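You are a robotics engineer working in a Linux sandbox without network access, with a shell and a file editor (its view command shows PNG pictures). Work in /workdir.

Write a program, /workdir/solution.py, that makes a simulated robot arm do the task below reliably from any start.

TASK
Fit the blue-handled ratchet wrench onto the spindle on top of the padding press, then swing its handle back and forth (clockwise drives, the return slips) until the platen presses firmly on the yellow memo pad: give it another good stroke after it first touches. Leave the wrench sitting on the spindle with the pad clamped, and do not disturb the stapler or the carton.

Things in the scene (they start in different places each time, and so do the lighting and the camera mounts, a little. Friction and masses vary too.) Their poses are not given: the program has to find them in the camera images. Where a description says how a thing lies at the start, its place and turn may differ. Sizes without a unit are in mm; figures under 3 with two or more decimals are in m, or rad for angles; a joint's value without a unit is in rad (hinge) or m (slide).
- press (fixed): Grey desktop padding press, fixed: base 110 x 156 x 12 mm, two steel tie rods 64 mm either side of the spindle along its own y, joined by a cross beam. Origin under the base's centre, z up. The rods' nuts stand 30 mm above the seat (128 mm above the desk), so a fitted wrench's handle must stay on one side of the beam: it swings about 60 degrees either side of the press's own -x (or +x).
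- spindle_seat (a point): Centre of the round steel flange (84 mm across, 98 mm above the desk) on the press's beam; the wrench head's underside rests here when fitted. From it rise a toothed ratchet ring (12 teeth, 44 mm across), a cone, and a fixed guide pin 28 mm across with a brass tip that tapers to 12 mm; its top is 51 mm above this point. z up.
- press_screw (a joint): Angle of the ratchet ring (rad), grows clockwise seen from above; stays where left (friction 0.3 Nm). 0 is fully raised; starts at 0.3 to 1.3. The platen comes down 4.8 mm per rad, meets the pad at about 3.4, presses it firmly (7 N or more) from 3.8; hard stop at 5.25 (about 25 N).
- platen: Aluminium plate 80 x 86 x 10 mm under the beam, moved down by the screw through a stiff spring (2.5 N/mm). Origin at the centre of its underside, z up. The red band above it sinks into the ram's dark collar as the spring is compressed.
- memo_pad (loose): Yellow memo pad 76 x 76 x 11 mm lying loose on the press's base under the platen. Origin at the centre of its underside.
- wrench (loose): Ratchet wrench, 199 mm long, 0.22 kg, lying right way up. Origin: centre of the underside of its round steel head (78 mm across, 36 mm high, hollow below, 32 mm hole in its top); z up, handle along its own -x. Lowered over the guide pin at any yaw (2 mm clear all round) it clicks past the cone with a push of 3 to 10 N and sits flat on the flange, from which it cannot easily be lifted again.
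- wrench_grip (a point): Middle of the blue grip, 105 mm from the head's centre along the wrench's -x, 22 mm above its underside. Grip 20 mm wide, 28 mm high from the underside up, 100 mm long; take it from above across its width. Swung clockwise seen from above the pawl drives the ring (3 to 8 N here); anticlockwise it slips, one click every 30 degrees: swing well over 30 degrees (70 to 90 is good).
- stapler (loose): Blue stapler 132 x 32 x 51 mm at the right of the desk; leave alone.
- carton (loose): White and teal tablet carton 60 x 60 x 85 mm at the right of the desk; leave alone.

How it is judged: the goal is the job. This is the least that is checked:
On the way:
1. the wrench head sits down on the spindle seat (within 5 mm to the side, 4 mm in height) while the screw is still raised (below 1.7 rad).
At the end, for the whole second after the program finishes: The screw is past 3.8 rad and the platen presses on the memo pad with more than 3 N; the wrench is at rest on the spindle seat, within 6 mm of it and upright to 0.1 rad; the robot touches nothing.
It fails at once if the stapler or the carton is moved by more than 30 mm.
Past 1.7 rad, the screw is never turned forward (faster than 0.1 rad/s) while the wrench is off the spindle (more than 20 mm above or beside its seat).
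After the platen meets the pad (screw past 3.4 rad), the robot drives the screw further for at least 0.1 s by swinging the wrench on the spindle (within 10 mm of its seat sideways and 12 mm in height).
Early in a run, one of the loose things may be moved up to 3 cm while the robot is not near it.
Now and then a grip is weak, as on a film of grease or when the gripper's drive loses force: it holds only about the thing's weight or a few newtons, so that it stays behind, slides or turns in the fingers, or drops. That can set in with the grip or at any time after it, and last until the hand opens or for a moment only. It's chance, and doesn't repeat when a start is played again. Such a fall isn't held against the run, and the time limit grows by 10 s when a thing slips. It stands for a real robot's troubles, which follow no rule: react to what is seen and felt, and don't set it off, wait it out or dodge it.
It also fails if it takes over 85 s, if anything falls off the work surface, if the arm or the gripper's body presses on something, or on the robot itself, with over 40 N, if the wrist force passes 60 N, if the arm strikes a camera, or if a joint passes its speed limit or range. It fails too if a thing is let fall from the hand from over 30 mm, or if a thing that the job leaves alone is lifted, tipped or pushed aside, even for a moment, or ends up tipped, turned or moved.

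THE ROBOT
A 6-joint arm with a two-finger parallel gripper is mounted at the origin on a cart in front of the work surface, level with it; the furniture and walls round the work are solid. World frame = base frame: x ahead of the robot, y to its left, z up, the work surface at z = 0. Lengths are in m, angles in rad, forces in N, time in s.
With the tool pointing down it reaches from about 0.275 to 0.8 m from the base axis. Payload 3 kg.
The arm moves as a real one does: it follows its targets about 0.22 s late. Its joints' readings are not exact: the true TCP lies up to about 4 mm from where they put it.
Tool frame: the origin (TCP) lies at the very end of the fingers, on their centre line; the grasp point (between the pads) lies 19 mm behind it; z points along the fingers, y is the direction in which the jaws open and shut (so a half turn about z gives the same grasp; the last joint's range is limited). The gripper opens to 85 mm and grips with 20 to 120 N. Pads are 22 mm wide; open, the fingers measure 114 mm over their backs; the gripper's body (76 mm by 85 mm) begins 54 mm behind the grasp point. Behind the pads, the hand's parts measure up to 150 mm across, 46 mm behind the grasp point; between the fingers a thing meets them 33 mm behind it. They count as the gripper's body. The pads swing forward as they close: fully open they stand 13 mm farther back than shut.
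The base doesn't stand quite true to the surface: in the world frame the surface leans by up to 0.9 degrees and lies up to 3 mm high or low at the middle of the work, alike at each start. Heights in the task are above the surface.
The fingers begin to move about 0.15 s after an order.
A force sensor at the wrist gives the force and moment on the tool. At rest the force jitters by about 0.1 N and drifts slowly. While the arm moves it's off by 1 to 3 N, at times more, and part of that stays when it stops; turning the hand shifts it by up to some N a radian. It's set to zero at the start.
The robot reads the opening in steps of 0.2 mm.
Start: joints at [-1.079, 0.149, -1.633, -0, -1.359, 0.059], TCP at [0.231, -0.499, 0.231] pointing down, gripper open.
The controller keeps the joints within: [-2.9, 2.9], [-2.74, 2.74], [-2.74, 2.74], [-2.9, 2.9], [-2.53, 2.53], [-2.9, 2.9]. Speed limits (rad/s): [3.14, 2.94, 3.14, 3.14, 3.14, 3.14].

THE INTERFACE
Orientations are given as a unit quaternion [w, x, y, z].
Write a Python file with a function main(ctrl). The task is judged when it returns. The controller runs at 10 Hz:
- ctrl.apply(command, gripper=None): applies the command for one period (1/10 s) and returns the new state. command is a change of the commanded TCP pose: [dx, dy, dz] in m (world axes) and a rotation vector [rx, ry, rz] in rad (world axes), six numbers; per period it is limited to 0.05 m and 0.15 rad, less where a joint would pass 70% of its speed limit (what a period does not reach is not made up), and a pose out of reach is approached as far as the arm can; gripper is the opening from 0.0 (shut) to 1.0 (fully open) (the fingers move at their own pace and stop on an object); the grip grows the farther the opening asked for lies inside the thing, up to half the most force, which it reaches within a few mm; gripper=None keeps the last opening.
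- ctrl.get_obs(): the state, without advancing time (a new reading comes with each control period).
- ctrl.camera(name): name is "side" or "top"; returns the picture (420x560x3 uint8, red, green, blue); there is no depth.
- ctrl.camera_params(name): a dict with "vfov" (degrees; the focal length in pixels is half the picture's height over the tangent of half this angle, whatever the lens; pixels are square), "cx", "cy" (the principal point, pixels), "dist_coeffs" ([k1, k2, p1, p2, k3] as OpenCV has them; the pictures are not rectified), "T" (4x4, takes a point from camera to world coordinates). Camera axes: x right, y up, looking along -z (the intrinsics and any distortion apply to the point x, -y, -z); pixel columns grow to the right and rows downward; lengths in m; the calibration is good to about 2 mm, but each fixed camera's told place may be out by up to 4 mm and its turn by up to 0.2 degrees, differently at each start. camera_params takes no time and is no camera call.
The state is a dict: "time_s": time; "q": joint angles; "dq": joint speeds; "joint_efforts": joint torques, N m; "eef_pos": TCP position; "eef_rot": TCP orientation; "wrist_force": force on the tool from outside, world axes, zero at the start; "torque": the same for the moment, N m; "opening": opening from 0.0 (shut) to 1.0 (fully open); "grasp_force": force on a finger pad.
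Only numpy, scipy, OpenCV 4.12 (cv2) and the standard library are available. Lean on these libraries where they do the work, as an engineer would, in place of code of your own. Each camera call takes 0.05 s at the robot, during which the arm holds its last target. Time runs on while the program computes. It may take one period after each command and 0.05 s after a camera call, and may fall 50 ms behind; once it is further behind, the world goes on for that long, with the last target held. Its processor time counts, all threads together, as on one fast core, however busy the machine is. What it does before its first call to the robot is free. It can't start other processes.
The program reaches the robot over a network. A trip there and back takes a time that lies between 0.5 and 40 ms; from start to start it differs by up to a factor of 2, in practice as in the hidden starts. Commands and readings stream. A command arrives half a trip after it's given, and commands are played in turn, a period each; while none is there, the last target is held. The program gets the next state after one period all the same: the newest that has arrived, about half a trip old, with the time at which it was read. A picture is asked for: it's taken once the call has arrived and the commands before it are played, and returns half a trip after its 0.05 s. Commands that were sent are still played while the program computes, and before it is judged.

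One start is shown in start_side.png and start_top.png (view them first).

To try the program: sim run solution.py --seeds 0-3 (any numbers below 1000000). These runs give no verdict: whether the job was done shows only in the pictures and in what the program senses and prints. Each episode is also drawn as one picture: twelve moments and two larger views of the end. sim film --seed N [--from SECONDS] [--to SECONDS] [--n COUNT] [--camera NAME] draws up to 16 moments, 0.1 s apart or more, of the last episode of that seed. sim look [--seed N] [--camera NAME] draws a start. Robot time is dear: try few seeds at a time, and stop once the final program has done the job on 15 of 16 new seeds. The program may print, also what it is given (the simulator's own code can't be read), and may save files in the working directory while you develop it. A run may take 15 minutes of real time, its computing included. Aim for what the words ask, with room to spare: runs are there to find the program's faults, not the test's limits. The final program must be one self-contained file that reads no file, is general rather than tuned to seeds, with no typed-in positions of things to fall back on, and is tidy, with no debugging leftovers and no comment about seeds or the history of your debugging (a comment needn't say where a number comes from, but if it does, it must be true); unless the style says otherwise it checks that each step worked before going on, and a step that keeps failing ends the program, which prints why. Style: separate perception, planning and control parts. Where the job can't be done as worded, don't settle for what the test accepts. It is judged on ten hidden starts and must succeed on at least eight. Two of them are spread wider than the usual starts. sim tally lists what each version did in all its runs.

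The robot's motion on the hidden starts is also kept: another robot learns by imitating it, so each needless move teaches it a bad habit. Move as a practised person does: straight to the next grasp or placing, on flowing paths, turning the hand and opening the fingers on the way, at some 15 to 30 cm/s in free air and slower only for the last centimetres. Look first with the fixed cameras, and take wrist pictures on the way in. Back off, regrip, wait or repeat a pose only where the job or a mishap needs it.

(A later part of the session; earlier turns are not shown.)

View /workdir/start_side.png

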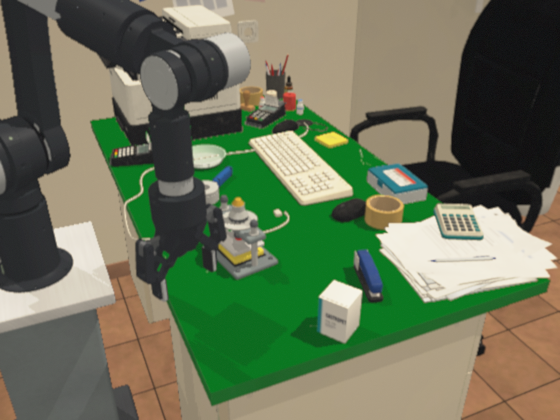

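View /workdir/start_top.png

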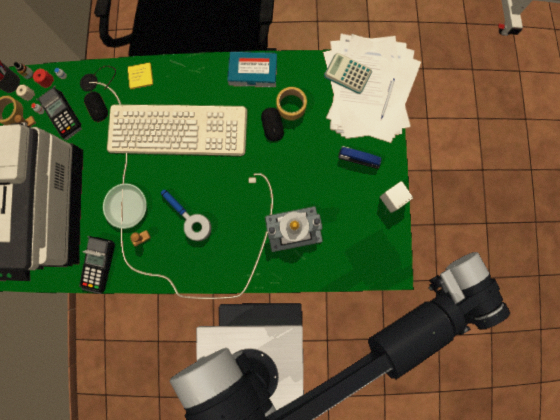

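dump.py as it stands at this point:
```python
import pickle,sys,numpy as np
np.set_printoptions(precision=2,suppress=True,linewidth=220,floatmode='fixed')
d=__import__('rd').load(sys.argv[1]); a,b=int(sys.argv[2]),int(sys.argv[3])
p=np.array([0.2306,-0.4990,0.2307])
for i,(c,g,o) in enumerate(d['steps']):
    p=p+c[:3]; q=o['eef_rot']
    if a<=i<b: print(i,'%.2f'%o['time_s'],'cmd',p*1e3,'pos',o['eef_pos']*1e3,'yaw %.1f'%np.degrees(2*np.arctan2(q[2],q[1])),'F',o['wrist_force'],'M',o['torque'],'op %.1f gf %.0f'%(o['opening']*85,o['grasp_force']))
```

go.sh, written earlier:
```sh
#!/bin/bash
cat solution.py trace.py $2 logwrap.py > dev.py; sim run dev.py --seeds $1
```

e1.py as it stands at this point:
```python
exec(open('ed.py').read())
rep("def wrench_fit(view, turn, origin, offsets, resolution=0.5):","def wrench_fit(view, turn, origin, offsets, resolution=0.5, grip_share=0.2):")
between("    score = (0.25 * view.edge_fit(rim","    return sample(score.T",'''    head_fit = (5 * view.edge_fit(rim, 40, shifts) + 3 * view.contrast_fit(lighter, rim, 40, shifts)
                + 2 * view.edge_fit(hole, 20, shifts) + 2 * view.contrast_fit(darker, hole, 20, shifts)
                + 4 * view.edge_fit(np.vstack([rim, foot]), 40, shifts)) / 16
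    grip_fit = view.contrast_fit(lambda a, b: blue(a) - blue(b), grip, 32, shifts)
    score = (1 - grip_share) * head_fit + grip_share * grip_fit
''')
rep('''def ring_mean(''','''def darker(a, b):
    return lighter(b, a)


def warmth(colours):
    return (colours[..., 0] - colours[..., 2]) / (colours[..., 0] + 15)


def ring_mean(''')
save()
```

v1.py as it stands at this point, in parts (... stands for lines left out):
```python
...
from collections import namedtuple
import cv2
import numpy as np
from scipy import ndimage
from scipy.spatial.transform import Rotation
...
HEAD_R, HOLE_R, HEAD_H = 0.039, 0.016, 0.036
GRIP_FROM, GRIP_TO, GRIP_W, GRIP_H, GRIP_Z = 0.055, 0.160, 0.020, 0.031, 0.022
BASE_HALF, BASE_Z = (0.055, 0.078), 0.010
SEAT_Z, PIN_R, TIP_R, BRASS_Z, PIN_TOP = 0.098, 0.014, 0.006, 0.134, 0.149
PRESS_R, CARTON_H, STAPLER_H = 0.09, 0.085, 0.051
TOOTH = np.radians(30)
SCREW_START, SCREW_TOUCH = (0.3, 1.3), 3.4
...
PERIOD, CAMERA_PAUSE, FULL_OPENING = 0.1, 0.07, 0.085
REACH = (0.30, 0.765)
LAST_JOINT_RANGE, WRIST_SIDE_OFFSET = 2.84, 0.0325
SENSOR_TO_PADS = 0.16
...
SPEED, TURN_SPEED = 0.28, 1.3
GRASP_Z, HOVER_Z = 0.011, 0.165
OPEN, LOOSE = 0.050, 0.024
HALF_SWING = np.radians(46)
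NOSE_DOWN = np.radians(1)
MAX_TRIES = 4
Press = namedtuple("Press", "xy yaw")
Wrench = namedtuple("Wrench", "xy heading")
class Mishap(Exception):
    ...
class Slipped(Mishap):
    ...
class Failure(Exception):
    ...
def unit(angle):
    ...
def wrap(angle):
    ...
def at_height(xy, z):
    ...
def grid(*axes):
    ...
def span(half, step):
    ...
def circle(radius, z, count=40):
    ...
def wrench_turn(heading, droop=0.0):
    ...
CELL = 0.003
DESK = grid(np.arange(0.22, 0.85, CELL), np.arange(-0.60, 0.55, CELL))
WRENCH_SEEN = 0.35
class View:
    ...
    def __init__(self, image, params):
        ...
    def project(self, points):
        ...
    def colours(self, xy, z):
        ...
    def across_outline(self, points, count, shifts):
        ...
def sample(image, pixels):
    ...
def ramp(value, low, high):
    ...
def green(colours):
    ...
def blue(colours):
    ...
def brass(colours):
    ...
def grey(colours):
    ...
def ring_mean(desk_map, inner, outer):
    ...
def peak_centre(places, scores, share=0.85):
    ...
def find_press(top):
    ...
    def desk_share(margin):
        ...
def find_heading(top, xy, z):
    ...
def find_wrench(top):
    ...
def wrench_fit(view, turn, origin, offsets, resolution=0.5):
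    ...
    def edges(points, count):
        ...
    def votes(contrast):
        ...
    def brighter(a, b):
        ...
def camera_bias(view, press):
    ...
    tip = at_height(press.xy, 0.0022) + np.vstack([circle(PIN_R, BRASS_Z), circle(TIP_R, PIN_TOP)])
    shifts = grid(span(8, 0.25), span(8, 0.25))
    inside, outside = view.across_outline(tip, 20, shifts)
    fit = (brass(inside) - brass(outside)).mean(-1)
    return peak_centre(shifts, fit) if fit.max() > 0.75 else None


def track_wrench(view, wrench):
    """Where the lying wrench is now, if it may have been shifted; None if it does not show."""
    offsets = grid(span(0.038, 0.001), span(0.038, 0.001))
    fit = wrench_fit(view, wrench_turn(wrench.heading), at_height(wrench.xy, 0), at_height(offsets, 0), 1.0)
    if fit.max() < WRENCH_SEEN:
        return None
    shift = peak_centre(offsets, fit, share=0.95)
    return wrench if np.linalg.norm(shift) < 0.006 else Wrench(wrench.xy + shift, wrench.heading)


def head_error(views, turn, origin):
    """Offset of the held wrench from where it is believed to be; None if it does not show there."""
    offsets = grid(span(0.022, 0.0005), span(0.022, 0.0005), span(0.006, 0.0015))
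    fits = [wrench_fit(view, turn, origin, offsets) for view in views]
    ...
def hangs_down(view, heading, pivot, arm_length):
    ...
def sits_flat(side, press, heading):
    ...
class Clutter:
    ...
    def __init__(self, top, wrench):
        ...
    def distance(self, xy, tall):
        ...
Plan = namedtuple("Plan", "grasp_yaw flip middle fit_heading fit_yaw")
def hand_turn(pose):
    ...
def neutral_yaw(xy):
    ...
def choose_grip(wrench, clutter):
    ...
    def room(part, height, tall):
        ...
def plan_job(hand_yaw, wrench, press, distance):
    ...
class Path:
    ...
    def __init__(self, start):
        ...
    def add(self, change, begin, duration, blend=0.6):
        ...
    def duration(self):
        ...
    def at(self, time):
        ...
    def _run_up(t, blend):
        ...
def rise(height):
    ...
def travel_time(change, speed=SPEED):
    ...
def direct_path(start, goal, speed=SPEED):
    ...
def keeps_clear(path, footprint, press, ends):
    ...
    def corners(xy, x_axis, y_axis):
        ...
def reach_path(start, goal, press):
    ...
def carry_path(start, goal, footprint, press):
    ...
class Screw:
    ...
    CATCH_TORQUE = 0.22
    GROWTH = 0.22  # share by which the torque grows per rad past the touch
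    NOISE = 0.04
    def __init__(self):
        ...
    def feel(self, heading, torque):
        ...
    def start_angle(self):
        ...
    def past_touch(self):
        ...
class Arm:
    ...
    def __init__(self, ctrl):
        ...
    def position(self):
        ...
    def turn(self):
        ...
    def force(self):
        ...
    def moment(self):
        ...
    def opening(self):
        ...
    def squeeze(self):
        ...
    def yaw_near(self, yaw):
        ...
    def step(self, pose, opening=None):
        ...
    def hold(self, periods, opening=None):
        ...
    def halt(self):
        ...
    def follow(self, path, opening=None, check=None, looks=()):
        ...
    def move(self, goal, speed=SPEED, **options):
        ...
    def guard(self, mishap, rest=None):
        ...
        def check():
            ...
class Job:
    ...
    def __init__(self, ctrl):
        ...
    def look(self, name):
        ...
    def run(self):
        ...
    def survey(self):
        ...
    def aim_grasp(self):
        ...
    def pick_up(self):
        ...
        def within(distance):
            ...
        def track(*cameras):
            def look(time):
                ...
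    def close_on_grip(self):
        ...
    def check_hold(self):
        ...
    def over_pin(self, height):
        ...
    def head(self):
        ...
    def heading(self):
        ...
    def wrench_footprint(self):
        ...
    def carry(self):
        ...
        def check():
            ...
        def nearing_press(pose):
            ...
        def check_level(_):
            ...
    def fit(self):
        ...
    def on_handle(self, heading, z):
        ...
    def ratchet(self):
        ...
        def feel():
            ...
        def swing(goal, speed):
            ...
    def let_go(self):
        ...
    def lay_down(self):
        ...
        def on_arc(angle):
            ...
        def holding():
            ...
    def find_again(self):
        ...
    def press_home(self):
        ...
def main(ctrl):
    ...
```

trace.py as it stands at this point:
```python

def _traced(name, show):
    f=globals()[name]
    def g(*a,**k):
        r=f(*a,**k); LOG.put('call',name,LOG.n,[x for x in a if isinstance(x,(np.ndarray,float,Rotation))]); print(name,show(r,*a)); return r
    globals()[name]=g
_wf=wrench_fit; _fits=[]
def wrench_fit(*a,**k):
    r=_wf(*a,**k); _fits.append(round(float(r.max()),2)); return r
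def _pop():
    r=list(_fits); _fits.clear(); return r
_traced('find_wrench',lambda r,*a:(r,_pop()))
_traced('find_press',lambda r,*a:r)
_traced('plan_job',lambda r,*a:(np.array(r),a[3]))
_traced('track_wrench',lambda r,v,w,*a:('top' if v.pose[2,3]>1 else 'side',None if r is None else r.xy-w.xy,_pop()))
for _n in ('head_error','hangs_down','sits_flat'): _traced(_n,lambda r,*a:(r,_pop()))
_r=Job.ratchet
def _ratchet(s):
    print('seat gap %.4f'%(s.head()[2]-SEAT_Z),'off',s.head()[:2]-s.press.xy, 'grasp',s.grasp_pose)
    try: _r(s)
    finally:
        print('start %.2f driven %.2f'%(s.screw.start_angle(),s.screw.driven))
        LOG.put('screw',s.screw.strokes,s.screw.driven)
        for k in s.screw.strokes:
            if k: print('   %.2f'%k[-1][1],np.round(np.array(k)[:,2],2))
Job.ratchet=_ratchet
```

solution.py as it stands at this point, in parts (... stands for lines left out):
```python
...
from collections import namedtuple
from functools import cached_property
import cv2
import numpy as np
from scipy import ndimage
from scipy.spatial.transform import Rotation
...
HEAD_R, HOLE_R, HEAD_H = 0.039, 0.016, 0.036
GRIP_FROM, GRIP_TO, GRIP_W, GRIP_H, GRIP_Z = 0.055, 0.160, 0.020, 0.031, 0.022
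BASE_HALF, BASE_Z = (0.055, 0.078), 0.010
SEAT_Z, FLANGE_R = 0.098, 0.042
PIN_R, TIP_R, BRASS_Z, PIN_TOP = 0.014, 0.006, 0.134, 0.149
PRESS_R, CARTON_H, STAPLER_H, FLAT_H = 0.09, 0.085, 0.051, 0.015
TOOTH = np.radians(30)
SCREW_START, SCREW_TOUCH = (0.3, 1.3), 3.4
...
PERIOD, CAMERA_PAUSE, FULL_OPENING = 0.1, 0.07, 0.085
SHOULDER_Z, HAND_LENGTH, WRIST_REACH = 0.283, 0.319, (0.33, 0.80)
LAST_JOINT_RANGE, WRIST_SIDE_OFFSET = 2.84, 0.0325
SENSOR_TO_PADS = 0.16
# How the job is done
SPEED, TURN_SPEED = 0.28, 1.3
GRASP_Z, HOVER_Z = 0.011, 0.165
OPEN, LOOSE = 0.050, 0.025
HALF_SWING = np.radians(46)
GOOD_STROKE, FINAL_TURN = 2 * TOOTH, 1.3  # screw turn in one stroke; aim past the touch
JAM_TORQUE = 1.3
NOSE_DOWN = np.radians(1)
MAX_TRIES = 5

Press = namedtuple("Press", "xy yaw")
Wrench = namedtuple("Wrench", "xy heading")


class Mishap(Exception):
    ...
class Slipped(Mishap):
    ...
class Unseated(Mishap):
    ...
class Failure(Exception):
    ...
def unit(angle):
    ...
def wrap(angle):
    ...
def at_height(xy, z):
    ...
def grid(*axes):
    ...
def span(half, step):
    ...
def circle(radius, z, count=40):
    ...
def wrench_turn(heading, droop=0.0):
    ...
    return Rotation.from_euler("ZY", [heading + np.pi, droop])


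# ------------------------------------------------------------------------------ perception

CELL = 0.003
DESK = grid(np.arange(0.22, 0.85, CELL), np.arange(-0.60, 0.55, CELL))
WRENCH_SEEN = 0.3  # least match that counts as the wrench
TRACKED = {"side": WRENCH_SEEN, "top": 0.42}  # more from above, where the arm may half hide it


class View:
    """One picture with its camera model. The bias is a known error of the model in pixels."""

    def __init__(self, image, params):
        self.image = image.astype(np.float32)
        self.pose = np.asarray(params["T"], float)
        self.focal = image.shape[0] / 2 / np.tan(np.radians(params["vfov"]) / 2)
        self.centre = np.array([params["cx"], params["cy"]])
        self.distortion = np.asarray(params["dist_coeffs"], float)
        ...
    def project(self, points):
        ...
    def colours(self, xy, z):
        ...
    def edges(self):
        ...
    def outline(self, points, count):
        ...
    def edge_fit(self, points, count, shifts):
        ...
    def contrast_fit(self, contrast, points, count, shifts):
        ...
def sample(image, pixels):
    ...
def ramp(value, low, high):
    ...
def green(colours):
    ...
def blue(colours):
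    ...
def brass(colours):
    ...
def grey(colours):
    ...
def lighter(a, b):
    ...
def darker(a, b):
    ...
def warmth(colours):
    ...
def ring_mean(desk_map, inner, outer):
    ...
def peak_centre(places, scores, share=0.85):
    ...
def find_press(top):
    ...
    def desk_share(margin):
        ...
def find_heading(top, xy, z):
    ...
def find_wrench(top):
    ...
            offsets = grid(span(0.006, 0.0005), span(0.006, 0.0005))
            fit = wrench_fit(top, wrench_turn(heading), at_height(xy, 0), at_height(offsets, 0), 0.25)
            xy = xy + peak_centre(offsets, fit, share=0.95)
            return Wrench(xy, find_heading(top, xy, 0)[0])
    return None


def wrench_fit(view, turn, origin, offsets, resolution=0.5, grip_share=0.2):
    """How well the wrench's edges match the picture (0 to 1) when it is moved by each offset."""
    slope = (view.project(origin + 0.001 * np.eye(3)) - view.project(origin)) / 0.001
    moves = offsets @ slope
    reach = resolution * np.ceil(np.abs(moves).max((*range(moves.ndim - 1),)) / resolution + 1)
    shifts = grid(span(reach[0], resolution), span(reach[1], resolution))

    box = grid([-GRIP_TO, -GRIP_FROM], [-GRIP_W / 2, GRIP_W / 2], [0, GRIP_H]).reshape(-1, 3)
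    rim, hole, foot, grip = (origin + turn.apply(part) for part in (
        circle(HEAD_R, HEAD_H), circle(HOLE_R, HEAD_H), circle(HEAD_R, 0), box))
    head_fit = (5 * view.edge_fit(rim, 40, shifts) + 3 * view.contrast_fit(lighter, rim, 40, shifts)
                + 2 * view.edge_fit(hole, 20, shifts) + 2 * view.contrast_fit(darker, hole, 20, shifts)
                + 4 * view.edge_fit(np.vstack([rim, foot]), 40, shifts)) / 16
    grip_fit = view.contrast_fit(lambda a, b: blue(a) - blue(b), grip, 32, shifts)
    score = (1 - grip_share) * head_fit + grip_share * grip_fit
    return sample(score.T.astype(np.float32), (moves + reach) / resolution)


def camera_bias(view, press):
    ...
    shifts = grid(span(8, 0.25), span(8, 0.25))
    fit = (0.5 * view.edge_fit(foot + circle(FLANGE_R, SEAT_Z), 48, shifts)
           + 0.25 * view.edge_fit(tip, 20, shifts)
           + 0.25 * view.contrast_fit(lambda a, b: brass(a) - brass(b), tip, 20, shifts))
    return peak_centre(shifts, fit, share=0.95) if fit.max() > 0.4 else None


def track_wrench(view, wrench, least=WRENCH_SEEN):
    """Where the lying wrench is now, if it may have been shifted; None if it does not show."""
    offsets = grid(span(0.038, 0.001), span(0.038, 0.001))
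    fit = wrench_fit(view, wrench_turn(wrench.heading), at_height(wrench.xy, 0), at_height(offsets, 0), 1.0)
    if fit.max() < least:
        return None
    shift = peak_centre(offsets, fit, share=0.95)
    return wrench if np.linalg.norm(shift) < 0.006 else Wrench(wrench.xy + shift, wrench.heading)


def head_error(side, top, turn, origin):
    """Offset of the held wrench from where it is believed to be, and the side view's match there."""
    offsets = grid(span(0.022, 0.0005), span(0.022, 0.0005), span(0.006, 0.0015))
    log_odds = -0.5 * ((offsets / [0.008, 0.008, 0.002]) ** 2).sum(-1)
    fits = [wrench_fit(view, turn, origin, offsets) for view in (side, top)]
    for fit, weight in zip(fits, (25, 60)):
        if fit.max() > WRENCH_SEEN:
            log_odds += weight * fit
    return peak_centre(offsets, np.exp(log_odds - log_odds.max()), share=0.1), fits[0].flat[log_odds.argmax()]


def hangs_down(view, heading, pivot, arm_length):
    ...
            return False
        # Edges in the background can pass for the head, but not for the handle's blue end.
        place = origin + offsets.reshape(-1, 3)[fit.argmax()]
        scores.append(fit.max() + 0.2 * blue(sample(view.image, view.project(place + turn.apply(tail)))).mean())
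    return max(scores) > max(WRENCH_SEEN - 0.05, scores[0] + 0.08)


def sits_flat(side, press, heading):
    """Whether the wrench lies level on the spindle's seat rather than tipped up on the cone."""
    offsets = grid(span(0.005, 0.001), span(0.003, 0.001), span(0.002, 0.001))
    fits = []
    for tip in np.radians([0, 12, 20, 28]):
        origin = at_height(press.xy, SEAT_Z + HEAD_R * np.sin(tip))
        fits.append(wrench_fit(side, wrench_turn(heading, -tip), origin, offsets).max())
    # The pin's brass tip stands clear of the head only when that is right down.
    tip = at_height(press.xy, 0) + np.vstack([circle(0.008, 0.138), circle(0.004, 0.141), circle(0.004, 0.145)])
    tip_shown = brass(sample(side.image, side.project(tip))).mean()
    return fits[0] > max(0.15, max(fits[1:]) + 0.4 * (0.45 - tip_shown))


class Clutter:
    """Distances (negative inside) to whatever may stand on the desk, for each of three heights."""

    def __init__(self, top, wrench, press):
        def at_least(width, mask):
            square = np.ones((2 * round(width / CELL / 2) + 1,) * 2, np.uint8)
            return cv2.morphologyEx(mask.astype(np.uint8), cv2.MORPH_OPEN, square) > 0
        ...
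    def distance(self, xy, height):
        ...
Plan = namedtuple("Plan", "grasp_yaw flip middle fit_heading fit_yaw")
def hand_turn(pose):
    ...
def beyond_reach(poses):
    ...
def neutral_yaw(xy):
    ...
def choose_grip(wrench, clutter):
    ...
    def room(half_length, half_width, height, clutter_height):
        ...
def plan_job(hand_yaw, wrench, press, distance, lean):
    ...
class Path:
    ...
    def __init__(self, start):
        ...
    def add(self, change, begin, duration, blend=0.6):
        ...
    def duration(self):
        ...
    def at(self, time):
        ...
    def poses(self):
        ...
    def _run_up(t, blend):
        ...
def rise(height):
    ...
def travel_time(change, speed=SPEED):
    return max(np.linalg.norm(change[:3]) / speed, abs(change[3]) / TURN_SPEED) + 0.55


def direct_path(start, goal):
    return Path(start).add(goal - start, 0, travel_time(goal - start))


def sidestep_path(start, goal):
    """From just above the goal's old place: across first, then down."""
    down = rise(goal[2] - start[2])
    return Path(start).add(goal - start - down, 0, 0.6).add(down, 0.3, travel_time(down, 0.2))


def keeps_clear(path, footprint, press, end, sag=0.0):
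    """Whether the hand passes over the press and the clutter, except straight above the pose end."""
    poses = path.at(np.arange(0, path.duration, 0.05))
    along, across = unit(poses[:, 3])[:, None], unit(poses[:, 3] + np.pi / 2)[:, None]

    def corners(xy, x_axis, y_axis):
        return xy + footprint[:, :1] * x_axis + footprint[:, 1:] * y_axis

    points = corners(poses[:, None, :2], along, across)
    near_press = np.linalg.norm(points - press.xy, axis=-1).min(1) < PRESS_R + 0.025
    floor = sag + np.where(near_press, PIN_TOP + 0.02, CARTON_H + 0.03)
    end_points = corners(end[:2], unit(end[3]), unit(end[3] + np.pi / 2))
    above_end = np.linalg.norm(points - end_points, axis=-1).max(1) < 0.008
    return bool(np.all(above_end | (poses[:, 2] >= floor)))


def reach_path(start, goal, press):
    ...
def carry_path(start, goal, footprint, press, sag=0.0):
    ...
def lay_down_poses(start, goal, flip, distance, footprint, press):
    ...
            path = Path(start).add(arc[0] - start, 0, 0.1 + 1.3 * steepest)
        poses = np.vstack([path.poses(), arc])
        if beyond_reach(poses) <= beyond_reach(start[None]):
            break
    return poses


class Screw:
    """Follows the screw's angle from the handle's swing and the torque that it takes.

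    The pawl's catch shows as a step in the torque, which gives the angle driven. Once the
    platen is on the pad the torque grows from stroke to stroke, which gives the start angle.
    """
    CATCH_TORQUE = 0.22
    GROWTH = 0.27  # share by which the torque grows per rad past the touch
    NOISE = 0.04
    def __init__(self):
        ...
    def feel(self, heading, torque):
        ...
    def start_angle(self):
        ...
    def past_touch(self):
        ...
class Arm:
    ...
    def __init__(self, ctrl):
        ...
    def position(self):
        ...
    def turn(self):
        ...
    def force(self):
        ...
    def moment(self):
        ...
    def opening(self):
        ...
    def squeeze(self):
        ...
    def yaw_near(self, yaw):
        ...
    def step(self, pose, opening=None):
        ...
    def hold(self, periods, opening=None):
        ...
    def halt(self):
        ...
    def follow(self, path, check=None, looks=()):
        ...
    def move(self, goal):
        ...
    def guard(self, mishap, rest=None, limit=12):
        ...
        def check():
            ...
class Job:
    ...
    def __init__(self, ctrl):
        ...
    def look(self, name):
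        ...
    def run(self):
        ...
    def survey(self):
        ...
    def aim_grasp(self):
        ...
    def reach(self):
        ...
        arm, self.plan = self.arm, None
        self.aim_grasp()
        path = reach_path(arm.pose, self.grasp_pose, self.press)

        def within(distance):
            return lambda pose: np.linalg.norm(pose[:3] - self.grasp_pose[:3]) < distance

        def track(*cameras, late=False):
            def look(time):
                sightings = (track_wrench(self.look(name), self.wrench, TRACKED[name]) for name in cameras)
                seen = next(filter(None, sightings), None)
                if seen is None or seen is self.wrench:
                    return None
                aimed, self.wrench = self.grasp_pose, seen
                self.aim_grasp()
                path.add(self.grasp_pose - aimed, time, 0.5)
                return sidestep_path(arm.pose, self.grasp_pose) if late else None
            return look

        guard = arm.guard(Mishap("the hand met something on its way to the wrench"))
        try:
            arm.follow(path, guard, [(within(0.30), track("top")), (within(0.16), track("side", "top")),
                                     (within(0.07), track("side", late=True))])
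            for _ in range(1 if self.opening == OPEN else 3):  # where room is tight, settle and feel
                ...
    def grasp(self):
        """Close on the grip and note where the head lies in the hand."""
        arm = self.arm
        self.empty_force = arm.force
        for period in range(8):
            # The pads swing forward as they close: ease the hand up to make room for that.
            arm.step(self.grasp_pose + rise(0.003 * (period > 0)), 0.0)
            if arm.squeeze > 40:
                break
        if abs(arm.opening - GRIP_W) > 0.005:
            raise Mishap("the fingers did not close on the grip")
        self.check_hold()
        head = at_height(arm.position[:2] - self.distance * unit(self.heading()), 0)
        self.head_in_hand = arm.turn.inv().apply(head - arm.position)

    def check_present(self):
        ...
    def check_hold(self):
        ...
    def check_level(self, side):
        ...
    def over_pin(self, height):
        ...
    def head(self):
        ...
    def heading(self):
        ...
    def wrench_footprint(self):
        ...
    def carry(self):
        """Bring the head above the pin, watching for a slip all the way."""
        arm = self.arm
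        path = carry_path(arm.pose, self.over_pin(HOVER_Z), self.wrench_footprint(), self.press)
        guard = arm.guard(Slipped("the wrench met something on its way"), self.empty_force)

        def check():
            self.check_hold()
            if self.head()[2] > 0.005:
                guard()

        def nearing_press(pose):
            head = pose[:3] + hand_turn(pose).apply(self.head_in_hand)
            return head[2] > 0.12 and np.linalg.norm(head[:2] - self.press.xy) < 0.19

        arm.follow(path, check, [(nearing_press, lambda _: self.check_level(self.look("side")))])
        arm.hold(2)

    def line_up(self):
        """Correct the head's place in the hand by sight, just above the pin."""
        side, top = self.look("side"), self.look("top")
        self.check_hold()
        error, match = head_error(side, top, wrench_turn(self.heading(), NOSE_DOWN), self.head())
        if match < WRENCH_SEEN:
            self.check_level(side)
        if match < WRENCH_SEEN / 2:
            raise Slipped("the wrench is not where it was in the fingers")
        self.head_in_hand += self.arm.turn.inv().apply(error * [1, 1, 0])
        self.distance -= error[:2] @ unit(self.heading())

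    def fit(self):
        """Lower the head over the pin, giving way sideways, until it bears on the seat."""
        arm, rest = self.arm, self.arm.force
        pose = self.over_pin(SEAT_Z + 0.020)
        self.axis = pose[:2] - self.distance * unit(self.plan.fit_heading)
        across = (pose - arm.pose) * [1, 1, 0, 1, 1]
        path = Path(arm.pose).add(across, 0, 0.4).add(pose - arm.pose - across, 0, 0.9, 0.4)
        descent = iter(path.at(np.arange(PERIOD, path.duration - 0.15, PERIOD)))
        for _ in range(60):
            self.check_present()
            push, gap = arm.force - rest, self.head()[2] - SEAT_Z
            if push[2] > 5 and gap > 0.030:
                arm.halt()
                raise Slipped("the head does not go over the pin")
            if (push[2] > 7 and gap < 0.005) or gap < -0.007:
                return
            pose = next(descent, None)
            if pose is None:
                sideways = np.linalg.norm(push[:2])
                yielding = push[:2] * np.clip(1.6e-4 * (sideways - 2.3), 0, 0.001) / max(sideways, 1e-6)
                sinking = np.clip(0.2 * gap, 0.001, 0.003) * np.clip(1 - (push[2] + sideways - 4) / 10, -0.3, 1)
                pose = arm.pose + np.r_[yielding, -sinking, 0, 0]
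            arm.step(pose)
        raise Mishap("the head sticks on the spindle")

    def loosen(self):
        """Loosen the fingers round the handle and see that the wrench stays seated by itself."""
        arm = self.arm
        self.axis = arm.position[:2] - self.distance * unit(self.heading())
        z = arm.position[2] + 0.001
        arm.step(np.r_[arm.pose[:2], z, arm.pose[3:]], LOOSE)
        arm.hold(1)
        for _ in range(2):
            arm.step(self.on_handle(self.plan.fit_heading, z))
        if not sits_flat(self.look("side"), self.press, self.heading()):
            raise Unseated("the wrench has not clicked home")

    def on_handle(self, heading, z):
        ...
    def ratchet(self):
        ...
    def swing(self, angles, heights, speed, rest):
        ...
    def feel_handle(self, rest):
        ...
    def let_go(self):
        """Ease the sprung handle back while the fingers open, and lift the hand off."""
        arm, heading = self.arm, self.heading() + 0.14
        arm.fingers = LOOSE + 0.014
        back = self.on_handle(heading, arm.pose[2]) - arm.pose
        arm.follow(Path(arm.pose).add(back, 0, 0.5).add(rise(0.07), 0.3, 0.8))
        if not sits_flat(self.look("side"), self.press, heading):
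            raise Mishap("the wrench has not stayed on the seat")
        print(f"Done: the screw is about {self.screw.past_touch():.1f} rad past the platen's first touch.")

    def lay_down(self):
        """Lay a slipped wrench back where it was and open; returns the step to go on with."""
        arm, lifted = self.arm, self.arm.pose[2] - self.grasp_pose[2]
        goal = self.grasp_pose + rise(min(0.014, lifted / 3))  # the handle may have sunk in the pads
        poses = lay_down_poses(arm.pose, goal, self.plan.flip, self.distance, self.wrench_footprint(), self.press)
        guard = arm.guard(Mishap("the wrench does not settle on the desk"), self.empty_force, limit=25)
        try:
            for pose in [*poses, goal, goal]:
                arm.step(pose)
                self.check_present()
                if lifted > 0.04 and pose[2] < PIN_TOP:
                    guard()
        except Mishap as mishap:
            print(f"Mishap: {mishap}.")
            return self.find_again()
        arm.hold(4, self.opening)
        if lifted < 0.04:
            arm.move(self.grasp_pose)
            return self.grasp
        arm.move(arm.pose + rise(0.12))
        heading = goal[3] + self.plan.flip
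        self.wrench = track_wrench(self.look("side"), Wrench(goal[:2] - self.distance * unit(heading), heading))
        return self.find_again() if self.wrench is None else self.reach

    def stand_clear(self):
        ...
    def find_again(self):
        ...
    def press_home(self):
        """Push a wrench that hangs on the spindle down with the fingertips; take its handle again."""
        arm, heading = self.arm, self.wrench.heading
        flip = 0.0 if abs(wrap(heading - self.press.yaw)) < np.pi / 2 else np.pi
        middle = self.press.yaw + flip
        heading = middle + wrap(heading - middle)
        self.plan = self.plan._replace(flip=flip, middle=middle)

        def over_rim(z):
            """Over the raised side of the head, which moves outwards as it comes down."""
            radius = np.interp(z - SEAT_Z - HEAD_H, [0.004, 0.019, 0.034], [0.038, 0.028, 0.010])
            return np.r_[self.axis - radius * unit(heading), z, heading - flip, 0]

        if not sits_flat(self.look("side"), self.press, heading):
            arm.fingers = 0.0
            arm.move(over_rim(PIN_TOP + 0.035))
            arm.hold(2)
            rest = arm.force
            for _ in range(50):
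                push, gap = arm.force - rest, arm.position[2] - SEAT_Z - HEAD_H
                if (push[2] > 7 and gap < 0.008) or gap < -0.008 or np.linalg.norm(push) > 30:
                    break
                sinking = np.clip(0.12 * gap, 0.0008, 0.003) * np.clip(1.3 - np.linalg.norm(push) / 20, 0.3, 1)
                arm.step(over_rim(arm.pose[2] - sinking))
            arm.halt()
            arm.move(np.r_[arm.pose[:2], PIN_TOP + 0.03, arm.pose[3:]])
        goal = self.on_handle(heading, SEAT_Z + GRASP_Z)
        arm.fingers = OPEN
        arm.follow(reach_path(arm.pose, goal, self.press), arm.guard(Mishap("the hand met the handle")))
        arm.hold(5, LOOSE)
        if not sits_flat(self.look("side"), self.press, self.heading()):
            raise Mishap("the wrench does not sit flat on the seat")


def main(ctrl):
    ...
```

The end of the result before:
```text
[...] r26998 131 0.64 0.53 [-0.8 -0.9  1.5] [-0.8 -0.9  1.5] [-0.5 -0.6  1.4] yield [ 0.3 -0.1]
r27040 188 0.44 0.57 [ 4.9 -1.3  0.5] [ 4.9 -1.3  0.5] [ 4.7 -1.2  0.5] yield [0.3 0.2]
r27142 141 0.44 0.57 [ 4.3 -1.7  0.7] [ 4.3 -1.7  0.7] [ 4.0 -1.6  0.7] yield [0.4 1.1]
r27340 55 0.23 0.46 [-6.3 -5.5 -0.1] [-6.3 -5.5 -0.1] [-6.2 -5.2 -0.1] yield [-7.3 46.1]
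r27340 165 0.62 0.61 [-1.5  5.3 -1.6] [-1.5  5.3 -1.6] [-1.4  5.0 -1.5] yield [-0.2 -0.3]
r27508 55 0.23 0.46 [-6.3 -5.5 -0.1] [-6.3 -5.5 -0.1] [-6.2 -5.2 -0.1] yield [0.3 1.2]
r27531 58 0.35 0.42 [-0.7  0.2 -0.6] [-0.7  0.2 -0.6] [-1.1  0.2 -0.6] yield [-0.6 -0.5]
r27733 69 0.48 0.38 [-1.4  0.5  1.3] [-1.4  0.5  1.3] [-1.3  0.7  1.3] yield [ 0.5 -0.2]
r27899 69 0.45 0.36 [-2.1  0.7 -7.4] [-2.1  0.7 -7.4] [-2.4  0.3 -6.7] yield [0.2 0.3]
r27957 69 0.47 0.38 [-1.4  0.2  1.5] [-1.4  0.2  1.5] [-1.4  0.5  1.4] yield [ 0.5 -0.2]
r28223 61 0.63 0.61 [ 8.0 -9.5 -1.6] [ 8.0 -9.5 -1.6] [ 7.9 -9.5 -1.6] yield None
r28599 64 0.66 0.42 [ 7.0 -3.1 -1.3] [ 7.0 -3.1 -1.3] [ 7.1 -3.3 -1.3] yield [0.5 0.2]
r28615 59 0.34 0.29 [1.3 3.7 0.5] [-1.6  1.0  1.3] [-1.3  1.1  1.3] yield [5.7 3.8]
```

```bash
cd /workdir && cat > e1.py <<'E'
exec(open('ed.py').read())
rep("resolution=0.5, grip_share=0.2):","resolution=0.5):")
rep("score = (1 - grip_share) * head_fit + grip_share * grip_fit","score = 0.8 * head_fit + 0.2 * grip_fit")
between("WRENCH_SEEN = 0.3","\n\nclass View","WRENCH_SEEN, WRENCH_CLEAR = 0.3, 0.42  # match of a wrench that is partly hidden, and in plain view\n")
between("def track_wrench(","def head_error(",'''def track_wrench(view, wrench):
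    """Where the lying wrench is now, if it may have been shifted, and how well it matches there."""
    offsets = grid(span(0.038, 0.001), span(0.038, 0.001))
    fit = wrench_fit(view, wrench_turn(wrench.heading), at_height(wrench.xy, 0), at_height(offsets, 0), 1.0)
    shift = peak_centre(offsets, fit, share=0.95)
    return wrench if np.linalg.norm(shift) < 0.006 else Wrench(wrench.xy + shift, wrench.heading), fit.max()


''')
between("    offsets = grid(span(0.022, 0.0005), span(0.022, 0.0005)","    return peak_centre(offsets, np.exp",'''    offsets = grid(span(0.022, 0.0005), span(0.022, 0.0005), np.arange(-0.021, 0.007, 0.0015))
    # The head is at its proper height, unless it has slipped: then it may be much lower.
    log_odds = -0.5 * (((offsets[..., :2] / 0.008) ** 2).sum(-1) + np.minimum((offsets[..., 2] / 0.002) ** 2, 12))
    fits = [wrench_fit(view, turn, origin, offsets) for view in (side, top)]
    log_odds += 25 * fits[0] + 60 * fits[1] * (fits[1].max() > 0.2)
''')
between("def sits_flat(","class Clutter:",'''def sits_flat(side, press):
    """Whether the pin's brass tip stands clear of the head, as it does only when that is right down."""
    tip = np.vstack([circle(0.008, BRASS_Z + 0.004), circle(0.004, BRASS_Z + 0.007), circle(0.004, BRASS_Z + 0.011)])
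    on_tip, on_head = (warmth(sample(side.image, side.project(at_height(press.xy, 0) + part)))
                       for part in (tip, circle(0.028, SEAT_Z + HEAD_H)))
    return np.percentile(on_tip, 10) > np.median(on_head) + 0.2


''')
between("def sidestep_path(","def keeps_clear(",'''def last_approach(start, goal, wary):
    """From just above the wrench: across first, then down; if wary, creeping past the grip's top."""
    across = (goal - start) * [1, 1, 0, 1, 1]
    path = Path(start).add(across, 0, 0.6)
    delay = 0.3 if np.linalg.norm(across[:2]) > 0.003 else 0
    if not wary:
        return path.add(rise(goal[2] - start[2]), delay, travel_time(rise(goal[2] - start[2]), 0.2))
    high, low = HEAD_H + 0.005, GRIP_H - 0.009
    path.add(rise(high - start[2]), delay, 0.5).add(rise(low - high), delay + 0.4, 1.1, 0.15)
    return path.add(rise(goal[2] - low), delay + 1.4, 0.5)


''')
between("        def track(*cameras, late=False):","            for _ in range(1 if self.opening == OPEN",'''        def track(camera, least):
            """Aim anew if the wrench is seen elsewhere; gives the change of aim and the match."""
            aimed = self.grasp_pose
            seen, match = track_wrench(self.look(camera), self.wrench)
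            if match > least and seen is not self.wrench:
                self.wrench = seen
                self.aim_grasp()
            return self.grasp_pose - aimed, match

        def on_the_way(camera, least):
            def look(time):
                change, _ = track(camera, least)
                if change.any():
                    path.add(change, time, 0.5)
            return look

        def last_look(_):
            change, match = track("side", WRENCH_SEEN)
            wary = match < WRENCH_CLEAR
            return last_approach(arm.pose, self.grasp_pose, wary) if wary or change.any() else None

        guard = arm.guard(Mishap("the hand met something on its way to the wrench"))
        try:
            arm.follow(path, guard, [(within(0.30), on_the_way("top", WRENCH_CLEAR)),
                                     (within(0.16), on_the_way("side", WRENCH_SEEN)), (within(0.07), last_look)])
''')
rep("""        self.wrench = track_wrench(self.look("side"), Wrench(goal[:2] - self.distance * unit(heading), heading))
        return self.find_again() if self.wrench is None else self.reach
""","""        laid = Wrench(goal[:2] - self.distance * unit(heading), heading)
        self.wrench, match = track_wrench(self.look("side"), laid)
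        return self.reach if match > WRENCH_CLEAR else self.find_again()
""")
rep("        if match < WRENCH_SEEN / 2:\n","        if match < WRENCH_SEEN / 2 or error[2] < -0.005:\n")
between("        for _ in range(60):\n            self.check_present()","    def loosen(self):",'''        rough = False
        for _ in range(45):
            self.check_present()
            push, gap = arm.force - rest, self.head()[2] - SEAT_Z
            if push[2] > 5 and gap > 0.030:
                arm.halt()
                raise Slipped("the head does not go over the pin")
            if (push[2] > 7 and gap < 0.005) or gap < -0.007:
                break
            rough |= 0.004 < gap < 0.025 and np.linalg.norm(push) > 5.5
            pose = next(descent, None)
            arm.step(feel_way_down(arm.pose, arm.position, push, gap) if pose is None else pose)
        else:
            self.draw_off(rest)
        if rough:  # the wrench may have tipped in the pads: rock its far side, with the pawl, home
            arm.step(np.r_[arm.pose[:2], arm.position[2] + 0.003, arm.pose[3], arm.pose[4] + ROCK * np.cos(self.plan.flip)])
            arm.hold(1)

    def draw_off(self, rest):
        """Lift a stuck head, which would topple if let go; return only if the pawl already holds it."""
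        arm, low, pulls = self.arm, self.arm.pose, 0
        for _ in range(12):
            arm.step(arm.pose + rise(0.003))
            pulls = pulls + 1 if arm.force[2] < rest[2] - 4 else 0
            if pulls > 1:
                arm.move(low)
                arm.hold(2)
                return
        raise Slipped("the head sticks on the spindle")

''')
rep('''class Screw:''','''def feel_way_down(pose, position, push, gap):
    """Next pose when lowering the head on the spindle, given the push on it and the gap left."""
    sideways = np.linalg.norm(push[:2])
    away = push[:2] / max(sideways, 1e-6)
    if sideways > 5:  # aim a fixed way beyond the hand: the joints stick at first, and would overshoot
        xy = position[:2] + away * np.clip(0.4 * gap, 0.002, 0.004)
    else:
        xy = pose[:2] + away * 1.6e-4 * max(sideways - 2.3, 0)
    sinking = np.clip(0.2 * gap, 0.001, 0.003) * np.clip(1 - (push[2] + sideways - 4) / 10, -0.3, 1)
    return np.r_[xy, pose[2] - sinking, pose[3:]]


class Screw:''')
rep("NOSE_DOWN = np.radians(1)","NOSE_DOWN, ROCK = np.radians([1, 6])")
rep("""            arm.step(np.r_[arm.pose[:2], arm.position[2] + 0.003, arm.pose[3], arm.pose[4] + ROCK * np.cos(self.plan.flip)])
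""","""            tilt = arm.pose[4] + ROCK * np.cos(self.plan.flip)
            arm.step(np.r_[arm.pose[:2], arm.position[2] + 0.003, arm.pose[3], tilt])
""")
rep("""        if not sits_flat(self.look("side"), self.press, self.heading()):
            raise Unseated""","""        if not sits_flat(self.look("side"), self.press):
            raise Unseated""")
rep("""        arm, heading = self.arm, self.heading() + 0.14
        arm.fingers = LOOSE + 0.014
        back = self.on_handle(heading, arm.pose[2]) - arm.pose
""","""        arm = self.arm
        arm.fingers = LOOSE + 0.014
        back = self.on_handle(self.heading() + 0.14, arm.pose[2]) - arm.pose
""")
rep("""        if not sits_flat(self.look("side"), self.press, heading):
            raise Mishap("the wrench has not stayed""","""        if not sits_flat(self.look("side"), self.press):
            raise Mishap("the wrench has not stayed""")
rep("""        if not sits_flat(self.look("side"), self.press, heading):
            arm.fingers = 0.0""","""        if not sits_flat(self.look("side"), self.press):
            arm.fingers = 0.0""")
rep("""            arm.move(np.r_[arm.pose[:2], PIN_TOP + 0.03, arm.pose[3:]])
""","""            arm.move(np.r_[arm.pose[:2], PIN_TOP + 0.06, arm.pose[3:]])
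            if not sits_flat(self.look("side"), self.press):
                raise Mishap("the wrench does not stay down on the seat")
""")
rep("""        arm.hold(5, LOOSE)
        if not sits_flat(self.look("side"), self.press, self.heading()):
            raise Mishap("the wrench does not sit flat on the seat")
""","""        arm.hold(4, LOOSE)
""")
save()
E
python e1.py; awk 'length>120{print FNR": "length}' solution.py
python - <<'E'
s=open('/workdir/trace.py').read()
s=s.replace("None if r is None else r.xy-w.xy","r[0].xy-w.xy"); open('/workdir/trace.py','w').write(s)
E
cat > h.py <<'E'

def _stop(s): raise Failure('dev stop')
Job.ratchet=_stop; Job.find_again=_stop
_he=head_error
def head_error(*a):
    e,m=_he(*a); return e+[0.004,0.004,0],m
E
./go.sh 3015 h.py | cut -c1-170; python dump.py $(ls -t data | head -1) 24 44 | cut -c1-150; python dump.py $(ls -t data | head -1) 74 125 | cut -c1-150
```

```text
seed 3015: ran (22.22 s, 0.12 s of it while the program computed)
  peaks (forces smoothed over 0.04 s; joint_speed as a share of its limit): {'wrist_N': 19.95, 'joint_speed': 0.62}
  printed:
    log /workdir/data/r30133_49826.pkl
    [0 0.1s] find_press Press(xy=array([ 0.6309, -0.2265]), yaw=np.float64(-0.07811277907874818))
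    [0 0.1s] find_wrench (Wrench(xy=array([ 0.5288, -0.0585]), heading=np.float64(1.263483444655187)), [0.74])
    [0 0.2s] plan_job (array([-1.8781,  3.1416,  3.0635,  2.2606, -0.881 ]), np.float64(0.08))
    [16 1.9s] track_wrench ('top', array([0., 0.]), [0.73])
    [22 2.5s] track_wrench ('side', array([ 0.0092, -0.0109]), [0.53])
    [26 3.0s] track_wrench ('side', array([0., 0.]), [0.31])
    [58 6.3s] hangs_down (np.False_, [0.21, 0.27, 0.28, 0.17, 0.13])
    [72 7.9s] head_error ((array([-0.0011,  0.0004,  0.0012]), np.float32(0.32362404)), [0.34, 0.29])
    [129 13.6s] Mishap: the head sticks on the spindle.
    [201 20.9s] track_wrench ('side', array([0., 0.]), [0.33])
    [201 20.9s] Stopped: dev stop.
seed 3015 drawn, picture: /workdir/pics/film_86_3015.png
1 run
24 2.85 cmd [559.03   9.62  94.90] pos [539.30  -6.00 136.85] yaw 254.1 F [-0.47  0.13 -0.38] M [ 0.03 -0.01  0.00] op 50.1 gf 0
25 2.95 cmd [562.22   6.93  63.09] pos [547.69   2.38 121.89] yaw 253.3 F [-0.73  0.84  0.11] M [ 0.04 -0.01  0.00] op 50.1 gf 0
26 3.13 cmd [562.22   6.93  62.01] pos [558.09   6.04  85.45] yaw 252.6 F [ 0.61 -0.05  0.53] M [-0.01 -0.02  0.00] op 50.1 gf 0
27 3.23 cmd [562.23   6.93  56.30] pos [559.78   6.15  73.23] yaw 252.5 F [-0.43 -0.28 -1.33] M [ 0.01 -0.01 -0.00] op 50.1 gf 0
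28 3.33 cmd [562.23   6.92  47.74] pos [561.15   6.27  66.35] yaw 252.4 F [-0.42 -0.01 -0.08] M [-0.00  0.01 -0.00] op 50.1 gf 0
29 3.43 cmd [562.23   6.92  42.03] pos [562.95   6.38  60.32] yaw 252.4 F [0.09 0.26 0.05] M [0.00 0.01 0.01] op 50.1 gf 0
30 3.53 cmd [562.24   6.92  40.37] pos [564.62   6.50  53.90] yaw 252.4 F [ 0.77  0.03 -0.20] M [ 0.01 -0.01 -0.00] op 50.1 gf 0
31 3.63 cmd [562.24   6.92  38.46] pos [565.41   6.55  48.59] yaw 252.4 F [ 0.52 -0.16 -0.52] M [ 0.01 -0.02  0.01] op 50.1 gf 0
32 3.73 cmd [562.24   6.92  36.46] pos [564.21   6.45  44.10] yaw 252.4 F [ 0.27 -0.46 -0.01] M [0.01 0.01 0.00] op 50.1 gf 0
33 3.83 cmd [562.24   6.92  34.46] pos [563.32   6.41  40.91] yaw 252.4 F [ 0.52 -0.65 -0.08] M [0.01 0.01 0.00] op 50.1 gf 0
34 3.93 cmd [562.24   6.92  32.46] pos [562.99   6.37  38.43] yaw 252.4 F [-0.28 -0.62  0.28] M [0.01 0.00 0.00] op 50.1 gf 0
35 4.03 cmd [562.24   6.92  30.46] pos [562.76   6.43  36.14] yaw 252.4 F [ 0.46 -0.58  0.12] M [-0.02  0.01  0.01] op 50.1 gf 0
36 4.13 cmd [562.24   6.92  28.46] pos [562.61   6.96  33.97] yaw 252.4 F [ 0.02 -0.08 -0.24] M [ 0.00 -0.01  0.01] op 50.1 gf 0
37 4.23 cmd [562.24   6.92  26.46] pos [562.50   7.06  31.85] yaw 252.4 F [ 0.35 -0.31 -0.19] M [-0.00  0.01 -0.00] op 50.1 gf 0
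38 4.33 cmd [562.24   6.92  24.46] pos [562.41   7.06  29.76] yaw 252.4 F [ 0.41 -0.57 -0.17] M [-0.00 -0.00  0.01] op 50.1 gf 0
39 4.43 cmd [562.24   6.92  22.54] pos [562.37   7.07  27.72] yaw 252.4 F [-0.08 -0.71  0.11] M [ 0.01 -0.00  0.01] op 50.1 gf 0
40 4.53 cmd [562.24   6.92  21.42] pos [562.36   7.07  25.72] yaw 252.4 F [ 0.10 -0.34  0.58] M [ 0.01  0.00 -0.00] op 50.1 gf 0
41 4.63 cmd [562.24   6.92  18.59] pos [562.30   7.05  23.93] yaw 252.4 F [-0.23 -0.01  0.03] M [ 0.00 -0.01  0.00] op 50.1 gf 0
42 4.73 cmd [562.24   6.92  14.33] pos [562.39   7.04  22.16] yaw 252.4 F [-0.59 -0.01  0.23] M [ 0.01  0.00 -0.00] op 50.1 gf 0
43 4.83 cmd [562.24   6.92  11.49] pos [562.47   7.05  19.52] yaw 252.4 F [-0.27 -0.36  0.42] M [-0.00  0.01  0.01] op 50.1 gf 0
74 8.24 cmd [ 577.42 -168.92  168.59] pos [ 579.76 -165.90  178.86] yaw -50.5 F [ 0.06  0.08 -2.31] M [ 0.07  0.06 -0.00] op 18.5 gf 60
75 8.34 cmd [ 577.15 -169.31  159.66] pos [ 579.64 -167.35  178.16] yaw -50.5 F [ 0.14 -0.10 -1.98] M [ 0.06  0.07 -0.00] op 18.5 gf 60
76 8.44 cmd [ 577.15 -169.31  150.26] pos [ 580.38 -169.07  173.28] yaw -50.5 F [ 0.62  0.38 -2.59] M [ 0.06  0.02 -0.00] op 18.5 gf 60
77 8.54 cmd [ 577.15 -169.31  141.32] pos [ 578.76 -169.56  163.92] yaw -50.5 F [ 1.19 -0.70 -2.90] M [ 0.07  0.06 -0.01] op 18.5 gf 60
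78 8.64 cmd [ 577.15 -169.31  134.87] pos [ 577.71 -169.66  154.09] yaw -50.5 F [ 0.12 -0.86 -2.15] M [ 0.06  0.05 -0.00] op 18.5 gf 60
79 8.74 cmd [ 577.15 -169.31  131.87] pos [ 577.41 -169.69  145.42] yaw -50.5 F [-0.79  0.16 -3.02] M [ 0.07  0.06 -0.01] op 18.5 gf 60
80 8.84 cmd [ 577.15 -169.31  128.87] pos [ 577.19 -169.67  138.78] yaw -50.5 F [ 0.06  0.65 -2.19] M [ 0.08  0.06 -0.01] op 18.5 gf 60
81 8.94 cmd [ 577.15 -169.31  125.87] pos [ 577.23 -169.67  134.41] yaw -50.5 F [ 0.58  0.39 -2.14] M [ 0.06  0.06 -0.00] op 18.5 gf 60
82 9.04 cmd [ 577.15 -169.31  122.87] pos [ 577.34 -169.73  130.99] yaw -50.5 F [-0.02  0.12 -2.33] M [ 0.08  0.05 -0.00] op 18.5 gf 60
83 9.14 cmd [ 577.15 -169.31  119.87] pos [ 577.91 -169.40  128.03] yaw -50.5 F [ 1.61  2.72 -0.06] M [ 0.35 -0.45  0.24] op 18.5 gf 61
84 9.24 cmd [ 577.20 -169.20  117.34] pos [ 578.43 -169.33  125.41] yaw -50.4 F [3.07 5.50 3.98] M [ 0.72 -0.88  0.46] op 18.5 gf 62
85 9.34 cmd [ 580.09 -165.65  116.99] pos [ 578.90 -169.37  122.98] yaw -50.4 F [4.13 8.28 7.26] M [ 1.13 -1.18  0.68] op 18.5 gf 64
86 9.44 cmd [ 580.49 -165.66  117.69] pos [ 579.38 -169.29  121.14] yaw -50.4 F [ 4.16 11.26 10.19] M [ 1.44 -1.38  0.83] op 18.5 gf 66
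87 9.54 cmd [ 580.59 -165.50  118.28] pos [ 579.57 -169.07  119.44] yaw -50.4 F [ 5.84 10.54  9.68] M [ 1.36 -1.62  0.87] op 18.5 gf 66
88 9.64 cmd [ 581.01 -166.14  118.77] pos [ 579.59 -169.11  118.64] yaw -50.5 F [ 6.48  9.93 11.58] M [ 1.11 -1.80  0.85] op 18.5 gf 66
89 9.74 cmd [ 581.07 -166.58  119.20] pos [ 579.52 -169.11  118.32] yaw -50.5 F [7.27 9.15 9.30] M [ 1.12 -1.83  0.86] op 18.5 gf 66
90 9.84 cmd [ 581.13 -166.85  119.62] pos [ 579.48 -169.10  118.02] yaw -50.5 F [ 8.48  8.63 10.90] M [ 0.95 -2.07  0.86] op 18.5 gf 66
91 9.94 cmd [ 581.23 -167.12  120.01] pos [ 579.48 -169.10  117.97] yaw -50.5 F [ 6.52  9.55 10.53] M [ 1.13 -1.71  0.83] op 18.5 gf 66
92 10.04 cmd [ 580.84 -166.86  120.40] pos [ 579.59 -169.09  118.02] yaw -50.5 F [ 3.30 11.44 10.36] M [ 1.50 -1.17  0.80] op 18.5 gf 66
93 10.14 cmd [ 580.20 -166.50  120.79] pos [ 579.60 -169.11  118.03] yaw -50.5 F [ 2.88 11.71 10.30] M [ 1.56 -1.09  0.81] op 18.5 gf 66
94 10.24 cmd [ 580.11 -166.50  121.18] pos [ 579.60 -169.09  118.03] yaw -50.5 F [ 2.99 11.75 10.24] M [ 1.55 -1.09  0.80] op 18.5 gf 66
95 10.34 cmd [ 580.13 -166.48  121.58] pos [ 579.64 -169.08  118.05] yaw -50.5 F [ 2.91 11.77 10.08] M [ 1.55 -1.08  0.80] op 18.5 gf 66
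96 10.44 cmd [ 580.16 -166.47  121.97] pos [ 579.62 -169.08  118.04] yaw -50.5 F [ 2.94 11.72 10.11] M [ 1.55 -1.08  0.79] op 18.5 gf 66
97 10.54 cmd [ 580.14 -166.47  122.36] pos [ 579.60 -169.10  118.04] yaw -50.5 F [ 3.03 11.83 10.20] M [ 1.55 -1.10  0.80] op 18.5 gf 66
98 10.64 cmd [ 580.14 -166.50  122.76] pos [ 579.56 -169.09  118.07] yaw -50.5 F [ 5.05 10.73 10.49] M [ 1.37 -1.46  0.84] op 18.5 gf 66
99 10.74 cmd [ 580.57 -166.63  123.15] pos [ 579.53 -169.08  118.05] yaw -50.5 F [ 4.85 10.82 10.40] M [ 1.38 -1.46  0.84] op 18.5 gf 66
100 10.84 cmd [ 580.50 -166.61  123.55] pos [ 579.49 -169.09  118.07] yaw -50.5 F [ 7.09  9.61 10.63] M [ 1.14 -1.82  0.85] op 18.5 gf 66
101 10.94 cmd [ 580.95 -166.87  123.94] pos [ 579.45 -169.08  118.40] yaw -50.5 F [5.64 9.97 8.84] M [ 1.28 -1.52  0.84] op 18.5 gf 66
102 11.04 cmd [ 580.69 -166.59  124.35] pos [ 579.43 -169.06  118.70] yaw -50.5 F [ 5.64 10.14  7.54] M [ 1.33 -1.42  0.83] op 18.5 gf 66
103 11.14 cmd [ 580.70 -166.47  124.78] pos [ 579.39 -169.04  118.93] yaw -50.5 F [5.75 9.98 6.63] M [ 1.34 -1.43  0.85] op 18.5 gf 66
104 11.24 cmd [ 580.73 -166.40  125.22] pos [ 579.37 -169.05  119.04] yaw -50.5 F [6.16 9.73 6.35] M [ 1.32 -1.48  0.83] op 18.5 gf 66
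105 11.34 cmd [ 580.84 -166.43  125.66] pos [ 579.34 -169.05  119.17] yaw -50.5 F [6.54 9.37 5.99] M [ 1.29 -1.52  0.83] op 18.5 gf 66
106 11.44 cmd [ 580.95 -166.46  126.12] pos [ 579.31 -169.03  119.35] yaw -50.5 F [6.75 9.30 5.35] M [ 1.30 -1.53  0.83] op 18.5 gf 66
107 11.54 cmd [ 581.00 -166.43  126.58] pos [ 579.27 -169.02  119.56] yaw -50.5 F [6.74 9.10 4.74] M [ 1.33 -1.51  0.84] op 18.5 gf 66
108 11.64 cmd [ 581.03 -166.37  127.05] pos [ 579.25 -169.00  119.80] yaw -50.5 F [7.19 9.18 3.90] M [ 1.35 -1.50  0.84] op 18.5 gf 66
109 11.74 cmd [ 581.13 -166.34  127.54] pos [ 579.19 -168.97  119.97] yaw -50.5 F [7.22 9.10 3.28] M [ 1.36 -1.49  0.83] op 18.5 gf 66
110 11.84 cmd [ 581.12 -166.27  128.03] pos [ 579.14 -168.97  120.16] yaw -50.5 F [6.99 9.16 2.83] M [ 1.37 -1.49  0.85] op 18.5 gf 66
111 11.94 cmd [ 581.05 -166.19  128.49] pos [ 579.08 -168.97  120.37] yaw -50.5 F [7.77 8.93 2.12] M [ 1.38 -1.51  0.85] op 18.5 gf 66
112 12.04 cmd [ 581.22 -166.25  128.89] pos [ 579.03 -168.94  120.53] yaw -50.5 F [7.94 8.74 1.78] M [ 1.38 -1.53  0.86] op 18.5 gf 66
113 12.14 cmd [ 581.26 -166.24  129.22] pos [ 578.97 -168.93  120.70] yaw -50.5 F [8.45 8.79 1.05] M [ 1.40 -1.53  0.85] op 18.5 gf 66
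114 12.24 cmd [ 581.32 -166.25  129.50] pos [ 578.91 -168.94  120.90] yaw -50.5 F [8.15 8.69 0.49] M [ 1.41 -1.50  0.86] op 18.5 gf 66
115 12.34 cmd [ 581.26 -166.17  129.64] pos [ 578.86 -168.90  121.05] yaw -50.5 F [8.14 8.78 0.08] M [ 1.43 -1.47  0.87] op 18.5 gf 66
116 12.44 cmd [ 581.23 -166.09  129.71] pos [ 578.81 -168.90  121.17] yaw -50.5 F [ 8.03  8.91 -0.23] M [ 1.45 -1.48  0.87] op 18.5 gf 66
117 12.54 cmd [ 581.23 -166.09  132.71] pos [ 578.76 -168.87  121.19] yaw -50.5 F [ 8.20  8.82 -0.38] M [ 1.44 -1.51  0.88] op 18.5 gf 66
118 12.64 cmd [ 581.23 -166.09  135.71] pos [ 578.62 -168.82  121.48] yaw -50.5 F [ 8.97  8.93 -1.08] M [ 1.49 -1.54  0.90] op 18.5 gf 66
119 12.74 cmd [ 581.23 -166.09  138.71] pos [ 578.22 -168.71  122.59] yaw -50.5 F [ 8.45  9.51 -3.99] M [ 1.68 -1.39  0.95] op 18.5 gf 66
120 12.84 cmd [ 581.23 -166.09  141.71] pos [ 577.72 -168.67  125.16] yaw -50.7 F [ 4.29  3.95 -0.72] M [ 0.62 -0.75  0.38] op 18.5 gf 62
121 12.94 cmd [ 581.23 -166.09  144.71] pos [ 577.01 -168.67  128.40] yaw -50.8 F [ 0.20  0.00 -2.56] M [ 0.09 -0.03  0.04] op 18.5 gf 60
122 13.04 cmd [ 581.23 -166.09  147.71] pos [ 577.23 -168.74  133.92] yaw -50.8 F [ 0.02 -0.11 -2.52] M [ 0.06  0.07 -0.00] op 18.5 gf 60
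123 13.14 cmd [ 581.23 -166.09  150.71] pos [ 579.17 -168.34  140.30] yaw -50.8 F [ 0.04  0.33 -2.35] M [0.06 0.03 0.00] op 18.5 gf 60
124 13.24 cmd [ 581.23 -166.09  153.71] pos [ 580.38 -167.22  145.39] yaw -50.7 F [ 0.03 -0.12 -1.82] M [ 0.06  0.04 -0.00] op 18.5 gf 60
```

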